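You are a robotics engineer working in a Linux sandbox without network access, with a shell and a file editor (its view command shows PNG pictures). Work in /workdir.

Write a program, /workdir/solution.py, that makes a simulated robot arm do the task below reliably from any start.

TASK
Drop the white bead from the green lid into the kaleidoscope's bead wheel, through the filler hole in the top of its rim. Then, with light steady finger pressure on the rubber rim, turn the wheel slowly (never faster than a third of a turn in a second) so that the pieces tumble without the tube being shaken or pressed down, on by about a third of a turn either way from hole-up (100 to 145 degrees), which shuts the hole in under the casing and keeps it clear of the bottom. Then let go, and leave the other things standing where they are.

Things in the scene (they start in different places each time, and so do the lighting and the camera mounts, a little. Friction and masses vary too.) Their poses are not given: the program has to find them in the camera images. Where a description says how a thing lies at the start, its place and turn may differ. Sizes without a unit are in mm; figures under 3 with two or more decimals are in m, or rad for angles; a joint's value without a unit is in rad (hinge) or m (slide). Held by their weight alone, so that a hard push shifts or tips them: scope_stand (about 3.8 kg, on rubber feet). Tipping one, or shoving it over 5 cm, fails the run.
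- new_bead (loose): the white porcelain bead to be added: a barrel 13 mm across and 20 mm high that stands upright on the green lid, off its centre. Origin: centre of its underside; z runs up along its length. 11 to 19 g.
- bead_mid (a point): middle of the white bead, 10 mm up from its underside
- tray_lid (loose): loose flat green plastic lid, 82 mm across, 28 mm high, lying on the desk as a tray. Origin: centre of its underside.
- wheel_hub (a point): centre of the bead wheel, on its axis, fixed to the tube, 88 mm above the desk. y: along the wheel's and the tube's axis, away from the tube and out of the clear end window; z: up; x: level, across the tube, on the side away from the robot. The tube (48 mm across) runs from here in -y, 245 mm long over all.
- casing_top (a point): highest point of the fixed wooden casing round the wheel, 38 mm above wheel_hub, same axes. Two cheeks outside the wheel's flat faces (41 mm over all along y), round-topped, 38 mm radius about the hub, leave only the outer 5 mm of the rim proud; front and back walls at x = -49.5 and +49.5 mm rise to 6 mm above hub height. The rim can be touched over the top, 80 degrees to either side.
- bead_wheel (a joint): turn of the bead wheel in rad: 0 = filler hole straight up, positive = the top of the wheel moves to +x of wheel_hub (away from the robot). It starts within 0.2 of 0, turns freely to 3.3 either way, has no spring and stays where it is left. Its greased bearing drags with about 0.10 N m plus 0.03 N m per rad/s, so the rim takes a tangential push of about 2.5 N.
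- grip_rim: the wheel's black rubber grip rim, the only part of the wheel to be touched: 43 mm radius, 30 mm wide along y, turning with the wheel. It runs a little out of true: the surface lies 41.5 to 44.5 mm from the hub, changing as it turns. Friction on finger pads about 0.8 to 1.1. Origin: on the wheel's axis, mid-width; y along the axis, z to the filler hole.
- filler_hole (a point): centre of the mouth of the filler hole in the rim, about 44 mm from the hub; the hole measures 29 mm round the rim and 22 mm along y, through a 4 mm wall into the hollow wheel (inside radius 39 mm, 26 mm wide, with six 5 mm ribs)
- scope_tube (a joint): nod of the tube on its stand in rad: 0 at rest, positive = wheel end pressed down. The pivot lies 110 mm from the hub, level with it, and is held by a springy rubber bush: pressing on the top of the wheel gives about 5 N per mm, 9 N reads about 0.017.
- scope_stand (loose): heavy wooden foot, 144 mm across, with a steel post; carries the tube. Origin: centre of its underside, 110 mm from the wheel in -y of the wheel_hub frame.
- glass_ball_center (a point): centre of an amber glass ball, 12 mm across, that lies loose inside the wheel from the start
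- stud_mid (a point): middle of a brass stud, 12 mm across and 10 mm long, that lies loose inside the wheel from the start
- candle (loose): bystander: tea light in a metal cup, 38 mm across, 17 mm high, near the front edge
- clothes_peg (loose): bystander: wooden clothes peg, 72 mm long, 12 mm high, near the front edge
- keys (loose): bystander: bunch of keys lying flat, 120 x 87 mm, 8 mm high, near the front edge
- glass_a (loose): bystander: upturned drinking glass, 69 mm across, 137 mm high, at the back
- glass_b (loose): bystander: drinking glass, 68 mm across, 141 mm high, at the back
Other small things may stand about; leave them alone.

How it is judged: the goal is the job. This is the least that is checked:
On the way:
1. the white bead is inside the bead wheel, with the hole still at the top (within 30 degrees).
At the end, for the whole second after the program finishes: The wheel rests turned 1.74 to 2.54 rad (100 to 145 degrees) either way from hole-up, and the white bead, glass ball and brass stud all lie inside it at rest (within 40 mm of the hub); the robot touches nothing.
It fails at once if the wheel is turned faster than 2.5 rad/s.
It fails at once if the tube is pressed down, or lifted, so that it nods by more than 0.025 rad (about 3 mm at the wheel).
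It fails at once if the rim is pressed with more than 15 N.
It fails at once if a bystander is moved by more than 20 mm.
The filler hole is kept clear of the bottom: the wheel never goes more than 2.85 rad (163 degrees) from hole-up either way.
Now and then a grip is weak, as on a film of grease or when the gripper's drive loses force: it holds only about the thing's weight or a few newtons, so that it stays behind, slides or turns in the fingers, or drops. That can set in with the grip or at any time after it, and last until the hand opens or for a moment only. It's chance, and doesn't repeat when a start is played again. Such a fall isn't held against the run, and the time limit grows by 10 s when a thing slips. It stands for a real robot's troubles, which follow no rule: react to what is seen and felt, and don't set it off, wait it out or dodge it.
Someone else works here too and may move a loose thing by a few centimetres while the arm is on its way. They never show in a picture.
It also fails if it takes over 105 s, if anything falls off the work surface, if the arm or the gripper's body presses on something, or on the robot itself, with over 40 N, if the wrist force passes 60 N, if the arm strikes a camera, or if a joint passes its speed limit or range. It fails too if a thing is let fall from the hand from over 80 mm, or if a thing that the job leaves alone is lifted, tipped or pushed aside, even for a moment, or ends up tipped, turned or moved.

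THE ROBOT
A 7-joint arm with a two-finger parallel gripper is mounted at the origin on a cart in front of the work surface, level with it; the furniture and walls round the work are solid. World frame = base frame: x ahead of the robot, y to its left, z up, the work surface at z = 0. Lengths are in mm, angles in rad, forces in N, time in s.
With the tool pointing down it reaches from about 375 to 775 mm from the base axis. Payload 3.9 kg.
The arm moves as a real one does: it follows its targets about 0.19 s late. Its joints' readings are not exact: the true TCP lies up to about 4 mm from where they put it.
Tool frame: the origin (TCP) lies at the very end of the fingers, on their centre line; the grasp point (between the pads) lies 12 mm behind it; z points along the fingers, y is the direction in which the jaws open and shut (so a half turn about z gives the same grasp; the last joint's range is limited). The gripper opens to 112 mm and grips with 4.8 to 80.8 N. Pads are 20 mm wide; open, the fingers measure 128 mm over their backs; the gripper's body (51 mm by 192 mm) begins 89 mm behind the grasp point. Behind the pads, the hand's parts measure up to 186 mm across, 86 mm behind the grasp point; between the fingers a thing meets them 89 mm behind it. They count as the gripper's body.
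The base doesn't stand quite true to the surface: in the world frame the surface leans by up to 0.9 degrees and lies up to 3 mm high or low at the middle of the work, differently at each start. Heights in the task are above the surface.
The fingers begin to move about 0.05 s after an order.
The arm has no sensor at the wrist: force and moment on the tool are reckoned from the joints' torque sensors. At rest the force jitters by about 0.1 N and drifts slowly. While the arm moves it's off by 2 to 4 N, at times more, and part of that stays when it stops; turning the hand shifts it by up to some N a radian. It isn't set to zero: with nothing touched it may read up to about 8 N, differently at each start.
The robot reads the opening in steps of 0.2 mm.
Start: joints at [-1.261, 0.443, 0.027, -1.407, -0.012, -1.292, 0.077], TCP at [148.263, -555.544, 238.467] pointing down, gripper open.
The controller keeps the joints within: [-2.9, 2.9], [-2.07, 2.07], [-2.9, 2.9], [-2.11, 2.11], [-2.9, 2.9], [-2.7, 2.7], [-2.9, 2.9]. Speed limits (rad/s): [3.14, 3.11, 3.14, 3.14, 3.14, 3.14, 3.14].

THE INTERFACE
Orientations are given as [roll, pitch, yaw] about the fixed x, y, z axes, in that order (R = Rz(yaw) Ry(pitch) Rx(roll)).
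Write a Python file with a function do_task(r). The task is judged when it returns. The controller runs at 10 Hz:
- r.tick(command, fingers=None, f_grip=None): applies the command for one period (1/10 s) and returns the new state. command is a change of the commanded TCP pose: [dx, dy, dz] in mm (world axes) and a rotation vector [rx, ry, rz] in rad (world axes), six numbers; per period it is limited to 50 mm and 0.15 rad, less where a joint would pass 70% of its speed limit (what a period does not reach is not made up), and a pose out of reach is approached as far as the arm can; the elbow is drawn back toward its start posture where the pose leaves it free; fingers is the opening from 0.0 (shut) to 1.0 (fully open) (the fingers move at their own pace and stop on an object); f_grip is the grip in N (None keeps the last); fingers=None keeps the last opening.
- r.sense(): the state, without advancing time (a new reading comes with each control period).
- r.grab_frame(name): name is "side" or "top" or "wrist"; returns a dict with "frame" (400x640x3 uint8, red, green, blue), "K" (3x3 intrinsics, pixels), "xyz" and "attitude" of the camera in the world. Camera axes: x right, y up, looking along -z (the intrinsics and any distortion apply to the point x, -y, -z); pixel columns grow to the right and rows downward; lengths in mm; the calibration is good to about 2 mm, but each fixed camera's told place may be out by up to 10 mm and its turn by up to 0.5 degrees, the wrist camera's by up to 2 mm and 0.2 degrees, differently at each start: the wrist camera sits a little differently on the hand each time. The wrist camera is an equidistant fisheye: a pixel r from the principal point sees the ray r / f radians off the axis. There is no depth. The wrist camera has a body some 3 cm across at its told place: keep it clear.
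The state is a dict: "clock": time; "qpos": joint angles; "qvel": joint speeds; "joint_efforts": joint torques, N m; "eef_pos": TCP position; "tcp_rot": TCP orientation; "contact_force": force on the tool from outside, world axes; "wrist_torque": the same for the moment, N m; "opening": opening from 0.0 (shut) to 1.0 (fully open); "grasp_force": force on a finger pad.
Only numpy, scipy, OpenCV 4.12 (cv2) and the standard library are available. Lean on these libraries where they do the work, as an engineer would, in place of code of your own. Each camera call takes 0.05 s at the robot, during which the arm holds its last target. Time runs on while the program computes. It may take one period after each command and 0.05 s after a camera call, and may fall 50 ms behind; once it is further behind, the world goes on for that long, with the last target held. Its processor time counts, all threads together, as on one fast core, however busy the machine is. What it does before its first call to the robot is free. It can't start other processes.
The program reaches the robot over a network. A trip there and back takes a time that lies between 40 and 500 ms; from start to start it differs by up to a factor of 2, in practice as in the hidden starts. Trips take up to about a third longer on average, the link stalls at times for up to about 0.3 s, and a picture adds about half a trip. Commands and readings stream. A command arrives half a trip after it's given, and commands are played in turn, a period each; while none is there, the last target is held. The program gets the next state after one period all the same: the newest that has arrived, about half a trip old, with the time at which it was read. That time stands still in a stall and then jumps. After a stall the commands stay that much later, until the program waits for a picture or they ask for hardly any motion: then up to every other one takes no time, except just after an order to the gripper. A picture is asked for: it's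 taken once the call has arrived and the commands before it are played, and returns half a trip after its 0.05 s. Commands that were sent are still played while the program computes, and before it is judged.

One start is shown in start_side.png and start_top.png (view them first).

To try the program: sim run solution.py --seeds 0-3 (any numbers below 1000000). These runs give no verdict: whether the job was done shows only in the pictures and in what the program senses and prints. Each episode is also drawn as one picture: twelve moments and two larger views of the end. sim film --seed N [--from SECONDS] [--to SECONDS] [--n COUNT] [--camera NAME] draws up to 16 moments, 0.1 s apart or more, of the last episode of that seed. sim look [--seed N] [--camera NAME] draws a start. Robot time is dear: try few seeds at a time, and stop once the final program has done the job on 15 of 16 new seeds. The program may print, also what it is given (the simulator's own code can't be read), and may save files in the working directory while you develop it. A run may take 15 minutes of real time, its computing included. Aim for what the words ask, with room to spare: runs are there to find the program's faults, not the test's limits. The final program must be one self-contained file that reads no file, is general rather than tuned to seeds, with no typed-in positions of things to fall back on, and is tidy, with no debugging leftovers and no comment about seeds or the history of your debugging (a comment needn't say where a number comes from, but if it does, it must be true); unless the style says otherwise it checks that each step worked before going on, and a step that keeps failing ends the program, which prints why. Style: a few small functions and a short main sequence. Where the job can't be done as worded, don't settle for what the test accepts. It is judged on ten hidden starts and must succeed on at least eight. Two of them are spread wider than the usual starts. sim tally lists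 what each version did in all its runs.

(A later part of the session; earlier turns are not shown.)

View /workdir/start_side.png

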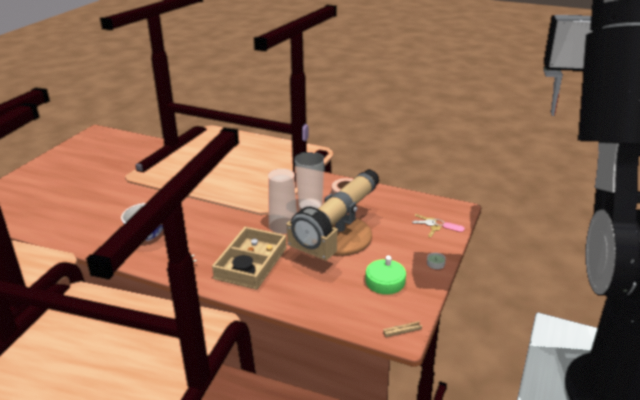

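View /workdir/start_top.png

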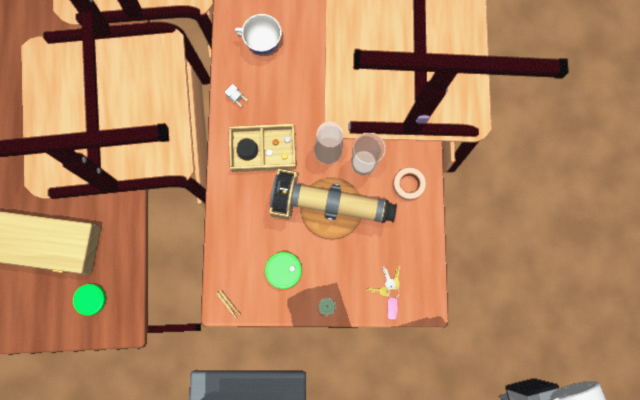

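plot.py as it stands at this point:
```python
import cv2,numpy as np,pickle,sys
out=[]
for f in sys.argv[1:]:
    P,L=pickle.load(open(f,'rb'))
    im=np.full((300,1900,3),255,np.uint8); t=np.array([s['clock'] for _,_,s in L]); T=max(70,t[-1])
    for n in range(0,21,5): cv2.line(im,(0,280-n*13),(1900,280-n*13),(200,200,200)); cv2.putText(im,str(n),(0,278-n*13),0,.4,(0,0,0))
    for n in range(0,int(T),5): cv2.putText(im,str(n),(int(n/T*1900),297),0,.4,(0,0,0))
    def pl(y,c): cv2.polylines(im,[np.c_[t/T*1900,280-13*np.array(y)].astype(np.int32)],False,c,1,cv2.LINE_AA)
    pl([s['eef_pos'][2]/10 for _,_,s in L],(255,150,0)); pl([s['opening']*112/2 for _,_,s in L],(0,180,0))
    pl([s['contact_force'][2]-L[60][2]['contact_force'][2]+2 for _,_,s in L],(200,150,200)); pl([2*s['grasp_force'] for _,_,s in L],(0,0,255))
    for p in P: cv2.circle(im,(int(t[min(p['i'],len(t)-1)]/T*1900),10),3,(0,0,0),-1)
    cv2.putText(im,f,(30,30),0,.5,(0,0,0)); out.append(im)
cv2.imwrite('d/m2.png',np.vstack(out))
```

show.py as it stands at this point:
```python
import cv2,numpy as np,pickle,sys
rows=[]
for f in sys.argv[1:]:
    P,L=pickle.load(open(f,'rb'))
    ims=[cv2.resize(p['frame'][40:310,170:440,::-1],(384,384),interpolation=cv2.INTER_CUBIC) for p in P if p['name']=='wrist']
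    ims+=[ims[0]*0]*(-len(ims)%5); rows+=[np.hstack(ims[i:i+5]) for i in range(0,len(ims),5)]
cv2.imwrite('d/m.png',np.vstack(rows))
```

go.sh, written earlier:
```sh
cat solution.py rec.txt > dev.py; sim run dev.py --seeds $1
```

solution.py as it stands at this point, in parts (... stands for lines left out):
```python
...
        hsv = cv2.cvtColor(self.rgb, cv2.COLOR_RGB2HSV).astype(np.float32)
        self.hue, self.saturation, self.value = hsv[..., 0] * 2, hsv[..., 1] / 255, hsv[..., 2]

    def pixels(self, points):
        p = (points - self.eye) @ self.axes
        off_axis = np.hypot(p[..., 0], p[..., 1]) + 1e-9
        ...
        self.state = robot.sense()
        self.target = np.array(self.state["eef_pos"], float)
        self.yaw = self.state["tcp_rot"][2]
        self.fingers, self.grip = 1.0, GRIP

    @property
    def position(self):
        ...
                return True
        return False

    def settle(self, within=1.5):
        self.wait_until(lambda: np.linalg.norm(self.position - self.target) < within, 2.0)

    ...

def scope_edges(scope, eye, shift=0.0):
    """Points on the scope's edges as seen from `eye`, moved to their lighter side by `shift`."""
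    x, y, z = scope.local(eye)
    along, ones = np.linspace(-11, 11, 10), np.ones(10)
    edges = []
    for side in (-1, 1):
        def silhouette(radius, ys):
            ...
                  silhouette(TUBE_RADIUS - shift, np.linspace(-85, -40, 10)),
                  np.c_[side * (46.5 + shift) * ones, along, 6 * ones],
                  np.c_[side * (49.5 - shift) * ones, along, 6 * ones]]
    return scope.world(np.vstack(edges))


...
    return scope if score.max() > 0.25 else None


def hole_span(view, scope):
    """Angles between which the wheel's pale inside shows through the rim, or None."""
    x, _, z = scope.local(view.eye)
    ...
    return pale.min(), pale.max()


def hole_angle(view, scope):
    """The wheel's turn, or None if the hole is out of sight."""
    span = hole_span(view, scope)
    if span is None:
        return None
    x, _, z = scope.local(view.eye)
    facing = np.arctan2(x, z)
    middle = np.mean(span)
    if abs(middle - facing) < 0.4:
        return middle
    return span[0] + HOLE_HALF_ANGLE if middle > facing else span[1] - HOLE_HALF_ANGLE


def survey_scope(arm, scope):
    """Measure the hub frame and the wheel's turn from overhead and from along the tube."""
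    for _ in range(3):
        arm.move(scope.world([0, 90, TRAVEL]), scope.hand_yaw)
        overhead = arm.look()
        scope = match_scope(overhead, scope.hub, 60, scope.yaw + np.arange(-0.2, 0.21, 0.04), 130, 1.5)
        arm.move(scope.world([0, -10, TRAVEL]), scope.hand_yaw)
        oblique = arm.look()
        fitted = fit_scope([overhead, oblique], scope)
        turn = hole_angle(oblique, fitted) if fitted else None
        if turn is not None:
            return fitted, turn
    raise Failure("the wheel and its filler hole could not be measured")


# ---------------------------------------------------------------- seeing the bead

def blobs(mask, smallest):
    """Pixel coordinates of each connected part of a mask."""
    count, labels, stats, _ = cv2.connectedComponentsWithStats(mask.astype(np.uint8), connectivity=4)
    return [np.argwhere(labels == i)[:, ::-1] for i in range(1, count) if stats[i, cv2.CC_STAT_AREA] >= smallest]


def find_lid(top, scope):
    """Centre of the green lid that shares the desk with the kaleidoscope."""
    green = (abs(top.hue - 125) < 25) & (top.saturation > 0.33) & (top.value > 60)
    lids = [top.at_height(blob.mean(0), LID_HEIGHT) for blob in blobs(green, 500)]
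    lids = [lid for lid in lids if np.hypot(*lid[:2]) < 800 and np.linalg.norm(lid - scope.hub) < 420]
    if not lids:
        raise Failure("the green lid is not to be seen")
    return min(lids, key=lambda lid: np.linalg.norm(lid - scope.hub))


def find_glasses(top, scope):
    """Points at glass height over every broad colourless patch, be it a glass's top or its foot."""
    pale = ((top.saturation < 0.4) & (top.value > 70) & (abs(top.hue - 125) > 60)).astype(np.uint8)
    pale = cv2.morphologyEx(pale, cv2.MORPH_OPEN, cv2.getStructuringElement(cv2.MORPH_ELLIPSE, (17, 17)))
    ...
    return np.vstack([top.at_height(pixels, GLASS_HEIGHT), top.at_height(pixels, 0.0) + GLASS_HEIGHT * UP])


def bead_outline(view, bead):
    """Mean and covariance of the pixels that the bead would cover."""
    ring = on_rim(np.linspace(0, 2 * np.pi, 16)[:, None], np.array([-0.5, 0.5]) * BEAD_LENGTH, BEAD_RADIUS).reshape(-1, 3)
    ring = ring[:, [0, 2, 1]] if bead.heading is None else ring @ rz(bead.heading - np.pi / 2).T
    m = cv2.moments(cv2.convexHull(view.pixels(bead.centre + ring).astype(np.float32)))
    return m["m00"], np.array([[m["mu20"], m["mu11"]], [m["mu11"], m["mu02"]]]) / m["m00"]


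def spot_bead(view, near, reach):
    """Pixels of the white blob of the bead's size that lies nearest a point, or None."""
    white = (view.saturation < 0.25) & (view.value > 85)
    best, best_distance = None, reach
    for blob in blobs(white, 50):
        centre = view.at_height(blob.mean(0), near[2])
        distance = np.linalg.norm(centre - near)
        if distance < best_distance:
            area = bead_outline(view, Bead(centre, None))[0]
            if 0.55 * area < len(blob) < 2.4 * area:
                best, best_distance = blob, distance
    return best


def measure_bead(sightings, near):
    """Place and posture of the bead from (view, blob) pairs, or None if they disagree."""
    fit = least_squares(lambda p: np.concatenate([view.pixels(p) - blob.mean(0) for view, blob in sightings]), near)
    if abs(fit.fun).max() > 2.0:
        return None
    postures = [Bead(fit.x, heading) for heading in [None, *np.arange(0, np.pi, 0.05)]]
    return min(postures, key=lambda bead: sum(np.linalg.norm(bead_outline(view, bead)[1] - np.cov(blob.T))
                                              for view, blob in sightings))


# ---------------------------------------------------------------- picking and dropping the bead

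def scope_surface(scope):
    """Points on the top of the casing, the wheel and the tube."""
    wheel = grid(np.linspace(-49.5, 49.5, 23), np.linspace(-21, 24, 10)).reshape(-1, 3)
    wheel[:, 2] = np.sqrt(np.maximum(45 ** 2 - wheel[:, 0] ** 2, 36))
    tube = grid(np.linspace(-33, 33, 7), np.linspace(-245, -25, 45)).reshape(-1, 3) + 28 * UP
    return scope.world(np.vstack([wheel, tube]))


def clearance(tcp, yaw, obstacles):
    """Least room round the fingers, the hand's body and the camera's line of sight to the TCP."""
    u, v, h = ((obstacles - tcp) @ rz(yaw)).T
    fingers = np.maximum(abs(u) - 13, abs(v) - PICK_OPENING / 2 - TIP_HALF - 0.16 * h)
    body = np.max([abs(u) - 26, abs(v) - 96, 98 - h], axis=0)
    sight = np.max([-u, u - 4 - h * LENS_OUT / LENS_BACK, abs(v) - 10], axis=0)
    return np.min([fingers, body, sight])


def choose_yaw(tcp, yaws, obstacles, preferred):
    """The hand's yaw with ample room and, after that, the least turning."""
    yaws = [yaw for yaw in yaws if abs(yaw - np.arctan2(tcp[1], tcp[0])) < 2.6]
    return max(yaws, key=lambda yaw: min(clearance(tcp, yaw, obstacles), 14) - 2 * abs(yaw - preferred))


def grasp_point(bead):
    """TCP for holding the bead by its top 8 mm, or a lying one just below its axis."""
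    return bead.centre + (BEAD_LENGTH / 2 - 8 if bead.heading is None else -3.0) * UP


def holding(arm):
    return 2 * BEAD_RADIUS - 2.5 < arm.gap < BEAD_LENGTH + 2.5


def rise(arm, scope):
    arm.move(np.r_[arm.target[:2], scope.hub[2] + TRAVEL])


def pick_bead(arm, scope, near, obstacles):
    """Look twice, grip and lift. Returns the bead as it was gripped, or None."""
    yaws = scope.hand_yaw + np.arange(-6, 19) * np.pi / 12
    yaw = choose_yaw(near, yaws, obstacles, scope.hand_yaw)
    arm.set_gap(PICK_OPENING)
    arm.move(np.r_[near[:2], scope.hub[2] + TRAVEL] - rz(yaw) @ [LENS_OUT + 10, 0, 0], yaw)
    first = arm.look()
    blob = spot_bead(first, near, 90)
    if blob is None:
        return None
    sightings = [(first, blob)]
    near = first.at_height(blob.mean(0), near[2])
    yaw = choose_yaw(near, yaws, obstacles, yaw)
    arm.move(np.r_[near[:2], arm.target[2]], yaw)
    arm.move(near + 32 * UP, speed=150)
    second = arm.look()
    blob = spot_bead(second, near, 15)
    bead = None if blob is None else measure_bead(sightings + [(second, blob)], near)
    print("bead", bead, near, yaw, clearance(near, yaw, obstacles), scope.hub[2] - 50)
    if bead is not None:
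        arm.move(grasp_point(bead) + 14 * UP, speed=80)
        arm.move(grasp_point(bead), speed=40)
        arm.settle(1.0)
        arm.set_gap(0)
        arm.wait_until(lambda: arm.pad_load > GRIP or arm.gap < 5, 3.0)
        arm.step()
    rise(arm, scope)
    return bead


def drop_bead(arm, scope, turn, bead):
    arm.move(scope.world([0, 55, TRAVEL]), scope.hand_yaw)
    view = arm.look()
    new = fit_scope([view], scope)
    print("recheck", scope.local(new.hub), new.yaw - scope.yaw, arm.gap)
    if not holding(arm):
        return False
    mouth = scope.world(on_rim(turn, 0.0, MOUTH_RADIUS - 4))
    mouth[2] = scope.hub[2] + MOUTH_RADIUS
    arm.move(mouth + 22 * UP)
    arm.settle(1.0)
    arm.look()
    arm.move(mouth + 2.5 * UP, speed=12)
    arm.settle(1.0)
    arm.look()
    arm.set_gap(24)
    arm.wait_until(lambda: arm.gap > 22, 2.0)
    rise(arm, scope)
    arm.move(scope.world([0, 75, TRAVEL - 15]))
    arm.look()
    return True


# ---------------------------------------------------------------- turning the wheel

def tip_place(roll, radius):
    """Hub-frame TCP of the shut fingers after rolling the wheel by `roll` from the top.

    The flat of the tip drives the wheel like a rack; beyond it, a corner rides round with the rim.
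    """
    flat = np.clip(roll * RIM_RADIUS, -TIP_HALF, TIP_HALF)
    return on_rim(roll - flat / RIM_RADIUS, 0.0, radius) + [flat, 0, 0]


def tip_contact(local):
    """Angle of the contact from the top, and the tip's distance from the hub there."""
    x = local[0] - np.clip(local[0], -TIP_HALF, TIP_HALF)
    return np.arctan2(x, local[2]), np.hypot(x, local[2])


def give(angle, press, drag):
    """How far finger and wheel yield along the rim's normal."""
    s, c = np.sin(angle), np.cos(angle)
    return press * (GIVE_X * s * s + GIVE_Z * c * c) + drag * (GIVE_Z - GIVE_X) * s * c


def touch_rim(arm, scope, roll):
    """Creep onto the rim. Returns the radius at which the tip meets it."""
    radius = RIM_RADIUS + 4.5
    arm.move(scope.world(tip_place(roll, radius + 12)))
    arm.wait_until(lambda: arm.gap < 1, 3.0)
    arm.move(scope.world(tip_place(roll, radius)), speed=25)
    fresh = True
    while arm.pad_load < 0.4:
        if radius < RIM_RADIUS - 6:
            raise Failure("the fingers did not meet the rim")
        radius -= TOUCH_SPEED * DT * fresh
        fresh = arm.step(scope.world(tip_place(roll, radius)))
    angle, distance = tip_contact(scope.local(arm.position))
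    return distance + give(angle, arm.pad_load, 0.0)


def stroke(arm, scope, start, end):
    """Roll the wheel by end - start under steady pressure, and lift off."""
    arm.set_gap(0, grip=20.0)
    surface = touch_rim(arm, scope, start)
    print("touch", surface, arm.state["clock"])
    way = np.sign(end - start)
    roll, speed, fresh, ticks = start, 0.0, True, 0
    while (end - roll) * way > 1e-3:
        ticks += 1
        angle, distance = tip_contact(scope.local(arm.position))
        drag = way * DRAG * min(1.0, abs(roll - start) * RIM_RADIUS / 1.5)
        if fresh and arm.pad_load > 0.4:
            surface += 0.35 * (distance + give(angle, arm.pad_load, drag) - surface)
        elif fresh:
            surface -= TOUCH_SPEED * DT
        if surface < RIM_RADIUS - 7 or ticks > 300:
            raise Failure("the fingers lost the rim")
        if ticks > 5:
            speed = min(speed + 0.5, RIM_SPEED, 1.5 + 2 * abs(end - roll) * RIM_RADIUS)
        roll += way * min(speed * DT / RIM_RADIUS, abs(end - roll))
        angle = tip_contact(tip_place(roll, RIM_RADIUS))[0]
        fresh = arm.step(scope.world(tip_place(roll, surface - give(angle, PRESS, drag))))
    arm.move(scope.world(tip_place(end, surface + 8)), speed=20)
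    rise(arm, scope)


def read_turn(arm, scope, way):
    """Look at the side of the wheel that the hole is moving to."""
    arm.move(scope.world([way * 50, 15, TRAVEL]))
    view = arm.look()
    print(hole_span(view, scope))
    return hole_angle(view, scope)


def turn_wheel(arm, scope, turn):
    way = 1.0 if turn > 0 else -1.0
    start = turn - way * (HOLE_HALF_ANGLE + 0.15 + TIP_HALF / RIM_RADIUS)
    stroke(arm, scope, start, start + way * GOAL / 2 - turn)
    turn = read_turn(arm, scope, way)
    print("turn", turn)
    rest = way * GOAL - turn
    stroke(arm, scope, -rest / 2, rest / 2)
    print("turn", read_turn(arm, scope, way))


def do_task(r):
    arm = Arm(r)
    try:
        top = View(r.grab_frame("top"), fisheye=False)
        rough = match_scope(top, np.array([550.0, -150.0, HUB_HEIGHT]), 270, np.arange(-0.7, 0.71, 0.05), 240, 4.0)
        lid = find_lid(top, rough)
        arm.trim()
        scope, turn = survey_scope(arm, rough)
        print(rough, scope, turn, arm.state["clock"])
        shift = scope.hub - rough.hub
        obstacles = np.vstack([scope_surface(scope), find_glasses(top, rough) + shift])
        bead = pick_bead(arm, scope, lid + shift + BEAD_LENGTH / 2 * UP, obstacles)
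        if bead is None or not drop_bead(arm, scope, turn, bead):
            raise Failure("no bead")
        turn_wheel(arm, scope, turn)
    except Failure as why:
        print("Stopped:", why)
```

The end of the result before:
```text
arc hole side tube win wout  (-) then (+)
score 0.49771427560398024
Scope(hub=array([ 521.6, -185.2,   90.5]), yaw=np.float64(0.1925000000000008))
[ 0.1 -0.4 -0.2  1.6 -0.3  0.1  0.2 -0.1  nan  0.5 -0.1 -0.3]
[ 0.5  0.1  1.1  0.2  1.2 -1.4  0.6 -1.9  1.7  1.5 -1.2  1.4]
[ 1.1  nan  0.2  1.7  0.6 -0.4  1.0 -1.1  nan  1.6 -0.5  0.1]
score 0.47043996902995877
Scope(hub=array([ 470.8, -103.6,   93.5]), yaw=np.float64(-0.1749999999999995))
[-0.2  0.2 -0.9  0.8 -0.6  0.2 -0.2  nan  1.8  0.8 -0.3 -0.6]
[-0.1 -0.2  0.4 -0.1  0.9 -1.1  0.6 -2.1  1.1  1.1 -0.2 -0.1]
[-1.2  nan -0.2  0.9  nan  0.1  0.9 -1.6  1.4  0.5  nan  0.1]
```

```bash
cd /workdir; python3 - <<'E'
s=open('solution.py').read()
def rep(a,b,new):
    global s
    i=s.index(a); j=s.index(b,i) if b else len(s); s=s[:i]+new+s[j:]
def sub(a,b):
    global s
    assert a in s,a
    s=s.replace(a,b)
rep('# Hand','Bead = ','''# Hand
FULL_OPENING, PICK_OPENING = 112.0, 36.0
TIP_HALF = 8.0                     # half the thickness of the shut fingertips
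LENS = np.array([73.0, -11.0, 191.0])  # wrist camera from the TCP, hand pointing down at yaw 0
GRIP = 5.0                         # so light that the bead slides before it can press the tube down
NEAREST = 395.0                    # least distance from the base axis for a look

# Things
HUB_HEIGHT, LID_HEIGHT, GLASS_HEIGHT = 88.0, 28.0, 141.0
RIM_RADIUS, RIM_HALF_WIDTH = 43.0, 15.0
MOUTH_RADIUS, HOLE_HALF_ANGLE = 44.0, 0.335
BEAD_RADIUS, BEAD_LENGTH = 6.5, 20.0
TRAVEL = 80.0                      # TCP height over the hub at which a held bead clears everything

# Turning
GOAL, MIDWAY = 2.14, 1.1           # the hole can still be seen at MIDWAY
PRESS, DRAG = 5.5, 2.7             # normal force held on the rim; tangential force that it takes
GIVE_X, GIVE_Z = 0.08, 0.28        # mm per N by which finger and wheel yield, level and vertical
RIM_SPEED, TOUCH_SPEED = 6.0, 1.5  # mm/s

''')
sub('''    def pixels(self, points):''','''    @property
    def white(self):
        return (self.saturation < 0.25) & (self.value > 85)

    @property
    def green(self):
        return (abs(self.hue - 125) < 25) & (self.saturation > 0.33) & (self.value > 50)

    def pixels(self, points):''')
sub('''        self.fingers, self.grip = 1.0, GRIP
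''','''        self.home = (self.target, self.yaw)
        self.fingers, self.grip = 1.0, GRIP
''')
rep('    def settle','# -----','''    def settle(self):
        self.wait_until(lambda: np.linalg.norm(self.position - self.target) < 1.3, 2.0)

    def lower(self, target, speed):
        """Move straight to a point, stopping on resistance. Returns the distance left to go."""
        load, lift = self.pad_load, self.state["contact_force"][2]

        def blocked():
            return self.pad_load > load + 1.5 or self.state["contact_force"][2] > lift + 4.5

        count = int(np.linalg.norm(target - self.target) / (speed * DT)) + 2
        for point in np.linspace(self.target, target, count)[1:]:
            self.step(point)
            if blocked():
                break
        self.wait_until(lambda: blocked() or self.position[2] < target[2] + 1.2, 1.5)
        if blocked():
            self.step(self.position + UP)
        return self.target[2] - target[2]

    def set_gap(self, gap, grip=GRIP):
        self.fingers, self.grip = gap / FULL_OPENING, grip

    def look(self, camera="wrist"):
        for _ in range(5):
            self.step()
        view = View(self.robot.grab_frame(camera), fisheye=camera == "wrist")
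        self.step()
        return view


''')
sub("    x, y, z = scope.local(eye)\n","    x, _, z = scope.local(eye)\n")
rep('    edges = []','    return scope.world(np.vstack(edges))','''
    def silhouette(side, radius, ys):
        return on_rim(np.arctan2(x, z) + side * np.arccos(radius / np.hypot(x, z)), ys, radius)

    edges = []
    for side in (-1, 1):
        edges += [on_rim(np.linspace(-1.1, 1.1, 24), side * (RIM_HALF_WIDTH + shift)),  # rubber band
                  on_rim(np.linspace(-0.1, 0.1, 8), side * (11 - shift)),               # filler hole
                  silhouette(side, RIM_RADIUS + shift, along),                          # wheel
                  silhouette(side, 23.3 - shift, np.linspace(-85, -40, 10)),            # tube
                  np.c_[side * (46.5 + shift) * ones, along, 6 * ones],                 # casing wall, inside
                  np.c_[side * (49.5 - shift) * ones, along, 6 * ones]]                 # and outside
''')
rep('def hole_span','# -----','''def hole_angle(view, scope):
    """The wheel's turn, from where its pale inside shows through the rim; None if it does not."""
    x, _, z = scope.local(view.eye)
    facing = np.arctan2(x, z)
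    angles = facing + np.arange(-1.15, 1.15, 0.01)
    band = scope.world(on_rim(angles[:, None], np.arange(-7.0, 8)))
    value = view.sample(view.value, band)
    rubber = np.median(value)
    profile = np.percentile((value - rubber) * (view.sample(view.saturation, band) < 0.3), 75, axis=1)
    if profile.max() < 35:
        return None
    pale = angles[profile > 0.4 * profile.max()]
    middle = (pale[0] + pale[-1]) / 2
    return middle if middle < facing + 0.4 else pale[0] + HOLE_HALF_ANGLE


def match_nearby(view, scope):
    return match_scope(view, scope.hub, 60, scope.yaw + np.arange(-0.2, 0.21, 0.04), 130, 1.5)


def survey_scope(arm, scope):
    """Measure the hub frame and the wheel's turn from overhead and from along the tube."""
    for _ in range(3):
        arm.move(scope.world([0, 90, TRAVEL]), scope.hand_yaw)
        overhead = arm.look()
        scope = match_nearby(overhead, scope)
        arm.move(scope.world([0, -10, TRAVEL]), scope.hand_yaw)
        oblique = arm.look()
        fitted = fit_scope([overhead, oblique], scope)
        turn = hole_angle(oblique, fitted) if fitted else None
        if turn is not None and abs(turn) < 0.5:
            return fitted, turn
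    raise Failure("the wheel and its filler hole could not be measured")


def look_down_hole(arm, scope, x):
    """A picture from `x` across the wheel's middle, and the hub frame anew, in case it was moved."""
    for _ in range(2):
        arm.move(scope.world([x - LENS[1], LENS[0], TRAVEL]), scope.hand_yaw)
        view = arm.look()
        fitted = fit_scope([view], match_nearby(view, scope))
        if fitted:
            print("recheck", scope.local(fitted.hub).round(1), round(fitted.yaw - scope.yaw, 3), arm.gap)
            return view, fitted
    raise Failure("the wheel could not be found again")


''')
sub('''    green = (abs(top.hue - 125) < 25) & (top.saturation > 0.33) & (top.value > 60)
''','')
sub("blobs(green, 500)","blobs(top.green, 500)")
rep('def bead_outline','# -----','''def bead_outline(view, bead):
    """Area and covariance of the pixels that the bead would cover."""
    barrel = on_rim(np.linspace(0, 2 * np.pi, 16)[:, None], np.linspace(-0.5, 0.5, 4) * BEAD_LENGTH,
                    np.array([0.75, 1, 1, 0.75]) * BEAD_RADIUS).reshape(-1, 3)
    barrel = barrel[:, [0, 2, 1]] if bead.heading is None else barrel @ rz(bead.heading - np.pi / 2).T
    m = cv2.moments(cv2.convexHull(view.pixels(bead.centre + barrel).astype(np.float32)))
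    return m["m00"], np.array([[m["mu20"], m["mu11"]], [m["mu11"], m["mu02"]]]) / m["m00"]


def spot_bead(view, near):
    """Pixels of a white blob of the bead's size, close to a point or on the lid nearby; or None."""
    found, green = [], view.green
    for blob in blobs(view.white, 45):
        middle = blob.mean(0)
        centre = view.at_height(middle, near[2])
        distance = np.linalg.norm(centre - near)
        if distance < 100 and 0.5 < len(blob) / bead_outline(view, Bead(centre, None))[0] < 2.4:
            u, v = np.clip(middle + 1.8 * (blob - middle), 0, [639, 399]).astype(int).T
            if distance < 25 or green[v, u].mean() > 0.3:
                found.append((distance, blob))
    return min(found, key=lambda item: item[0])[1] if found else None


def posture(sightings, centre):
    """The bead, upright or lying, whose outline best fits the (view, blob) pairs."""
    return min((Bead(centre, heading) for heading in [None, *np.arange(0, np.pi, 0.06)]),
               key=lambda bead: sum(np.linalg.norm(bead_outline(view, bead)[1] - np.cov(blob.T))
                                    for view, blob in sightings))


def triangulate(sightings, near):
    """The bead's centre, or None if the sightings disagree."""
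    fit = least_squares(lambda p: np.concatenate([view.pixels(p) - blob.mean(0) for view, blob in sightings]), near)
    return fit.x if abs(fit.fun).max() < 2.5 else None


def bead_in_wheel(arm, scope, turn):
    """Look through the hole for a white patch too thick to be a rib. Also returns the hub frame."""
    for aside in (0, 40, -40):
        view, scope = look_down_hole(arm, scope, 3.7 * MOUTH_RADIUS * np.sin(turn) + aside)
        mouth = on_rim(turn + np.linspace(-1, 1, 5)[:, None] * HOLE_HALF_ANGLE, np.array([-11.0, 11.0]))
        window = np.zeros(view.value.shape, np.uint8)
        cv2.fillConvexPoly(window, cv2.convexHull(view.pixels(scope.world(mouth.reshape(-1, 3))).astype(np.int32)), 1)
        thickness = cv2.distanceTransform(window & view.white, cv2.DIST_L2, 5).max()
        print("thickness", thickness)
        if thickness > 5:
            return True, scope
    return False, scope


def search_desk(arm, before):
    """With the arm out of the way, find a small white thing that the first top view lacks."""
    arm.move(*arm.home)
    top = arm.look("top")
    pale = (top.saturation < 0.35) & (top.value > 85)
    was_pale = cv2.dilate((before.saturation < 0.35).astype(np.uint8), np.ones((3, 3), np.uint8)) > 0
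    found = [(len(blob), top.at_height(blob.mean(0), BEAD_RADIUS)) for blob in blobs(pale & ~was_pale, 10)]
    found = [(size, place) for size, place in found if size < 90 and 360 < np.hypot(*place[:2]) < 780]
    return max(found, key=lambda item: item[0])[1] if found else None


''')
sub("u - 4 - h * LENS_OUT / LENS_BACK","u - 4 - h * LENS[0] / LENS[2]")
rep('def choose_yaw','# -----','''def grasp_point(bead):
    """TCP for holding the bead by its top 9 mm or, if it lies, a little below its axis."""
    return bead.centre + (BEAD_LENGTH / 2 - 9 if bead.heading is None else -3.0) * UP


def choose_yaw(bead, obstacles, preferred):
    """The hand's yaw with ample room and, after that, the least turning. A lying bead is held by its ends."""
    tcp = grasp_point(bead)
    if bead.heading is None:
        yaws = preferred + np.arange(-24, 25) * np.pi / 12
    else:
        yaws = bead.heading + np.pi / 2 + np.arange(-2, 2) * np.pi
    yaws = yaws[abs(yaws - np.arctan2(tcp[1], tcp[0])) < 2.6]
    return max(yaws, key=lambda yaw: min(clearance(tcp, yaw, obstacles), 14) - 2 * abs(yaw - preferred))


def holding(arm):
    return arm.fingers == 0 and BEAD_RADIUS < arm.gap < BEAD_LENGTH + 3


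def rise(arm, scope):
    arm.move(np.r_[arm.target[:2], scope.hub[2] + TRAVEL])


def sight_bead(arm, scope, near, obstacles):
    """Look straight down on a place. Returns the (view, blob) of the bead there, or None."""
    yaw = choose_yaw(Bead(near, None), obstacles, scope.hand_yaw)
    spot = (near - rz(yaw) @ LENS)[:2]
    arm.set_gap(PICK_OPENING)
    arm.move(np.r_[spot * max(1, NEAREST / np.linalg.norm(spot)), scope.hub[2] + TRAVEL], yaw)
    view = arm.look()
    blob = spot_bead(view, near)
    return None if blob is None else (view, blob)


def pick_bead(arm, scope, sighting, near, obstacles):
    """Look again from close above the bead, grip it and lift. Returns where it was last seen."""
    desk = scope.hub[2] - HUB_HEIGHT
    view, blob = sighting
    bead = posture([sighting], view.at_height(blob.mean(0), near[2]))
    yaw = choose_yaw(bead, obstacles, arm.yaw)
    hover = np.r_[bead.centre[:2], desk + LID_HEIGHT + BEAD_LENGTH + 22]
    if clearance(hover, yaw, obstacles) < -3:
        raise Failure("the hand has no room where the bead lies")
    arm.move(np.r_[hover[:2], arm.target[2]], yaw)
    arm.move(hover, speed=150)
    view = arm.look()
    blob = spot_bead(view, bead.centre)
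    centre = None if blob is None else triangulate([sighting, (view, blob)], bead.centre)
    print("bead", bead, centre, desk, yaw, clearance(grasp_point(bead), yaw, obstacles))
    if centre is not None and 0 < centre[2] - desk < LID_HEIGHT + BEAD_LENGTH:
        bead = posture([sighting, (view, blob)], centre)
        yaw = yaw if bead.heading is None else choose_yaw(bead, obstacles, yaw)
        if abs(yaw - arm.yaw) < 0.4 and clearance(grasp_point(bead), yaw, obstacles) > -3:
            arm.move(grasp_point(bead) + 14 * UP, yaw, speed=80)
            arm.settle()
            if arm.lower(grasp_point(bead), 14) < 4:
                arm.set_gap(0)
                arm.wait_until(lambda: arm.gap < 5 or (holding(arm) and arm.pad_load > GRIP / 2), 2.0)
                arm.step()
    rise(arm, scope)
    return bead.centre


def drop_bead(arm, scope, turn):
    """Lower the held bead into the hole and let go. Returns whether it was still held down there."""
    lying = arm.gap > (BEAD_LENGTH + 2 * BEAD_RADIUS) / 2
    release = scope.world([RIM_RADIUS * np.sin(turn), 0, MOUTH_RADIUS + (-1.0 if lying else 1.5)])
    arm.move(release + 20 * UP)
    arm.settle()
    inserted = holding(arm) and arm.lower(release + 4 * UP, 8) < 2
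    if inserted:
        print("left", arm.lower(release, 4), scope.local(arm.position).round(1), arm.gap)
        inserted = holding(arm)
        gap = BEAD_LENGTH + 10 if lying else 2 * BEAD_RADIUS + 10
        arm.set_gap(gap)
        arm.wait_until(lambda: abs(arm.gap - gap) < 2, 2.0)
    rise(arm, scope)
    return inserted


def add_bead(arm, top, scope, turn, near, fixed, shift):
    """Get the bead from `near` into the wheel, finding it again if it slips. Returns the hub frame."""
    inserted = carried = False
    for _ in range(6):
        obstacles = np.vstack([scope_surface(scope), fixed])
        if not holding(arm):
            sighting = None if inserted else sight_bead(arm, scope, near, obstacles)
            if sighting is None:
                place = search_desk(arm, top)
                if place is None:
                    if inserted:
                        return scope
                    if carried and bead_in_wheel(arm, scope, turn)[0]:
                        return scope
                    raise Failure("the bead is nowhere to be seen")
                near, inserted = place + shift, False
                continue
            near = pick_bead(arm, scope, sighting, near, obstacles)
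        if holding(arm):
            carried = True
            _, scope = look_down_hole(arm, scope, LENS[1])
        if holding(arm):
            inserted = drop_bead(arm, scope, turn)
            if not holding(arm):
                inside, scope = bead_in_wheel(arm, scope, turn)
                if inside:
                    return scope
        print("The bead is not in the wheel yet; trying again.")
    raise Failure("the bead could not be put into the wheel")


''')
rep('def stroke',None,'''def stroke(arm, scope, start, end):
    """Roll the wheel on by end - start under steady pressure, and lift off.

    The rim's radius is tracked from readings of place and force taken together, which the link's
    delay does not disturb; a slow integral takes out the arm's own tracking error.
    """
    arm.set_gap(0, grip=20.0)
    surface = touch_rim(arm, scope, start)
    print("touch", surface, arm.state["clock"])
    roll, speed, relief, fresh = start, 0.0, 0.0, True
    for _ in range(250):
        load = arm.pad_load
        angle, distance = tip_contact(scope.local(arm.position))
        drag = DRAG * min(1.0, (roll - start) * RIM_RADIUS / 1.5)
        if fresh:
            surface += 0.35 * (distance + give(angle, load, drag) - surface) if load > 0.4 else -TOUCH_SPEED * DT
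            relief += (0.04 if load < PRESS + 2.5 else 0.1) * give(angle, load - PRESS, 0.0)
        if surface + relief < RIM_RADIUS - 7:
            break
        wanted = min(RIM_SPEED, 1.5 + 2 * (end - roll) * RIM_RADIUS) if 2.5 < load < PRESS + 4 else 0.0
        speed = np.clip(wanted, speed - 2.0, speed + 0.5)
        roll = min(end, roll + speed * DT / RIM_RADIUS)
        angle = tip_contact(tip_place(roll, RIM_RADIUS))[0]
        fresh = arm.step(scope.world(tip_place(roll, surface + relief - give(angle, PRESS, drag))))
        if roll == end:
            break
    arm.move(scope.world(tip_place(roll, surface + 8)), speed=20)
    if roll < end:
        raise Failure("the fingers could not keep a steady pressure on the rim")


def turn_wheel(arm, scope, turn):
    """Roll the hole to where it can last be measured, then on under the casing.

    The strokes go away from the robot: the shoulder then keeps its direction from the touch on,
    and its friction does not make the hand dip.
    """
    for _ in range(4):
        goal = MIDWAY if turn < MIDWAY - 0.3 else GOAL
        behind_hole = turn - HOLE_HALF_ANGLE - 0.15 - TIP_HALF / RIM_RADIUS
        start = min((turn - goal) / 2, behind_hole)
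        stroke(arm, scope, start, start + goal - turn)
        arm.move(scope.world([35, 15, TRAVEL]))
        seen = hole_angle(arm.look(), scope)
        print("turn", seen)
        if seen is None and goal == GOAL:
            return
        turn = goal if seen is None else seen
    raise Failure("the wheel does not follow the fingers")


def do_task(r):
    arm = Arm(r)
    try:
        top = View(r.grab_frame("top"), fisheye=False)
        rough = match_scope(top, np.array([550.0, -150.0, HUB_HEIGHT]), 270, np.arange(-0.7, 0.71, 0.05), 240, 4.0)
        bead = find_lid(top, rough) + BEAD_LENGTH / 2 * UP
        scope, turn = survey_scope(arm, rough)
        print(scope.hub.round(1), scope.yaw, turn, arm.state["clock"])
        shift = scope.hub - rough.hub
        scope = add_bead(arm, top, scope, turn, bead + shift, find_glasses(top, rough) + shift, shift)
        turn_wheel(arm, scope, turn)
        print("Done: the bead is in the wheel and the hole is under the casing.")
    except Failure as why:
        print("Stopped:", why)
''')
open('solution.py','w').write(s)
E
mkdir -p d/old; mv d/r_* d/old; sh go.sh 1-4; python3 plot.py d/r_*; python3 show.py d/r_*
```

View /workdir/d/m2.png

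View /workdir/d/m.png

```text
seed 1: ran (58.28 s, 0.24 s of it while the program computed)
  peaks (forces smoothed over 0.04 s; joint_speed as a share of its limit): {'wrist_N': 9.43, 'joint_speed': 0.23}
  printed:
    d/r_219488136.pkl
    score 0.49159025810156104
    [ 521.3 -185.2   90.5] 0.1966666666666675 -0.030871407714710974 6.15
    bead Bead(centre=array([535.41407697, -74.77393677,  40.5       ]), heading=None) [534.92932529 -74.64828949  42.86459664] 2.5 -1.3741296601282291 41.57561060223531
    score 0.5689963618847099
    recheck [ 0.1 -0.5  0. ] 0.008 11.365851917930417
    left 0.0 [-1.4 -0.4 46.5] 11.365851917930417
    score 0.5654153557550399
    recheck [-0.1 -0.   0. ] -0.004 22.968492417484384
    thickness 6.0
    touch 44.76102529431805 28.8083
    turn 1.1642167680088442
    touch 43.39746602298932 46.325
    turn None
    Done: the bead is in the wheel and the hole is under the casing.
seed 2: ran (61.13 s, 0.45 s of it while the program computed)
  peaks (forces smoothed over 0.04 s; joint_speed as a share of its limit): {'wrist_N': 12.02, 'joint_speed': 0.26}
  printed:
    d/r_219488325.pkl
    score 0.5350800393071613
    [ 533.2 -181.7   87.5] -0.15416666666666612 0.07409007134715832 6.2
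    bead Bead(centre=array([492.77772943, -58.212312  ,  37.5       ]), heading=None) [492.59377696 -57.99279872  42.85624528] -0.5 -1.7249629934615627 51.93397836585917
    score 0.49635936826736365
    recheck [0.2 0.  0. ] 0.004 11.365851917930417
    left 0.0 [ 3.3 -0.3 46.4] 11.365851917930417
    score 0.5235815632733323
    recheck [-0.2 -0.3  0. ] -0.004 22.968492417484384
    thickness 7.7969
    touch 44.99596617590645 28.1167
    turn 1.1542392137704705
    touch 43.91853355426013 43.7667
    turn None
    Done: the bead is in the wheel and the hole is under the casing.
seed 3: ran (59.66 s, 0.23 s of it while the program computed)
  peaks (forces smoothed over 0.04 s; joint_speed as a share of its limit): {'wrist_N': 10.36, 'joint_speed': 0.24}
  printed:
    d/r_219489751.pkl
    score 0.5131495589198378
    [ 543.1 -179.5   86.8] 0.04833333333333403 0.025872661688089438 5.8667
    bead Bead(centre=array([481.00360391,   3.7016312 ,  36.75      ]), heading=None) [480.66242726   3.74385567  35.87076047] -1.25 -1.5224629934615626 81.48167350555082
    score 0.531094753419715
    recheck [ 0.2 -0.3  0. ] 0.008 12.31300624442462
    left 0.0 [ 1.1 -0.4 46.6] 12.31300624442462
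    score 0.489814220212178
    recheck [-0.2  0.   0. ] -0.004 22.968492417484384
    thickness 8.196899
    touch 43.68040757626686 29.0
    turn 1.0942913096581246
    touch 42.49441582990028 46.1667
    turn None
    Done: the bead is in the wheel and the hole is under the casing.
seed 4: ran (62.66 s, 0.38 s of it while the program computed)
  peaks (forces smoothed over 0.04 s; joint_speed as a share of its limit): {'wrist_N': 12.34, 'joint_speed': 0.26}
  printed:
    d/r_219489257.pkl
    score 0.40168662739742134
    [ 526.1 -167.3   90.8] -0.019999999999999366 0.05197867982844173 6.3667
    bead Bead(centre=array([483.23775051, -66.5653166 ,  40.75      ]), heading=None) [483.04798542 -66.59385361  41.89254057] 2.75 -1.590796326794896 35.94892914116928
    score 0.45861004573537606
    recheck [-0.  0.  0.] -0.029 12.31300624442462
    left 0.0 [ 2.3 -0.4 46.6] 12.31300624442462
    score 0.4726874932708097
    recheck [-0.2 -1.   0. ] 0.023 22.968492417484384
    thickness 7.9907
    touch 46.332804967226274 27.9917
    turn 1.1971577966099844
    touch 45.249529754063005 46.9083
    turn None
    Done: the bead is in the wheel and the hole is under the casing.
seed 1 drawn, picture: /workdir/pics/film_10_1.png
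seed 2 drawn, picture: /workdir/pics/film_10_2.png
seed 3 drawn, picture: /workdir/pics/film_10_3.png
seed 4 drawn, picture: /workdir/pics/film_10_4.png
4 run
```

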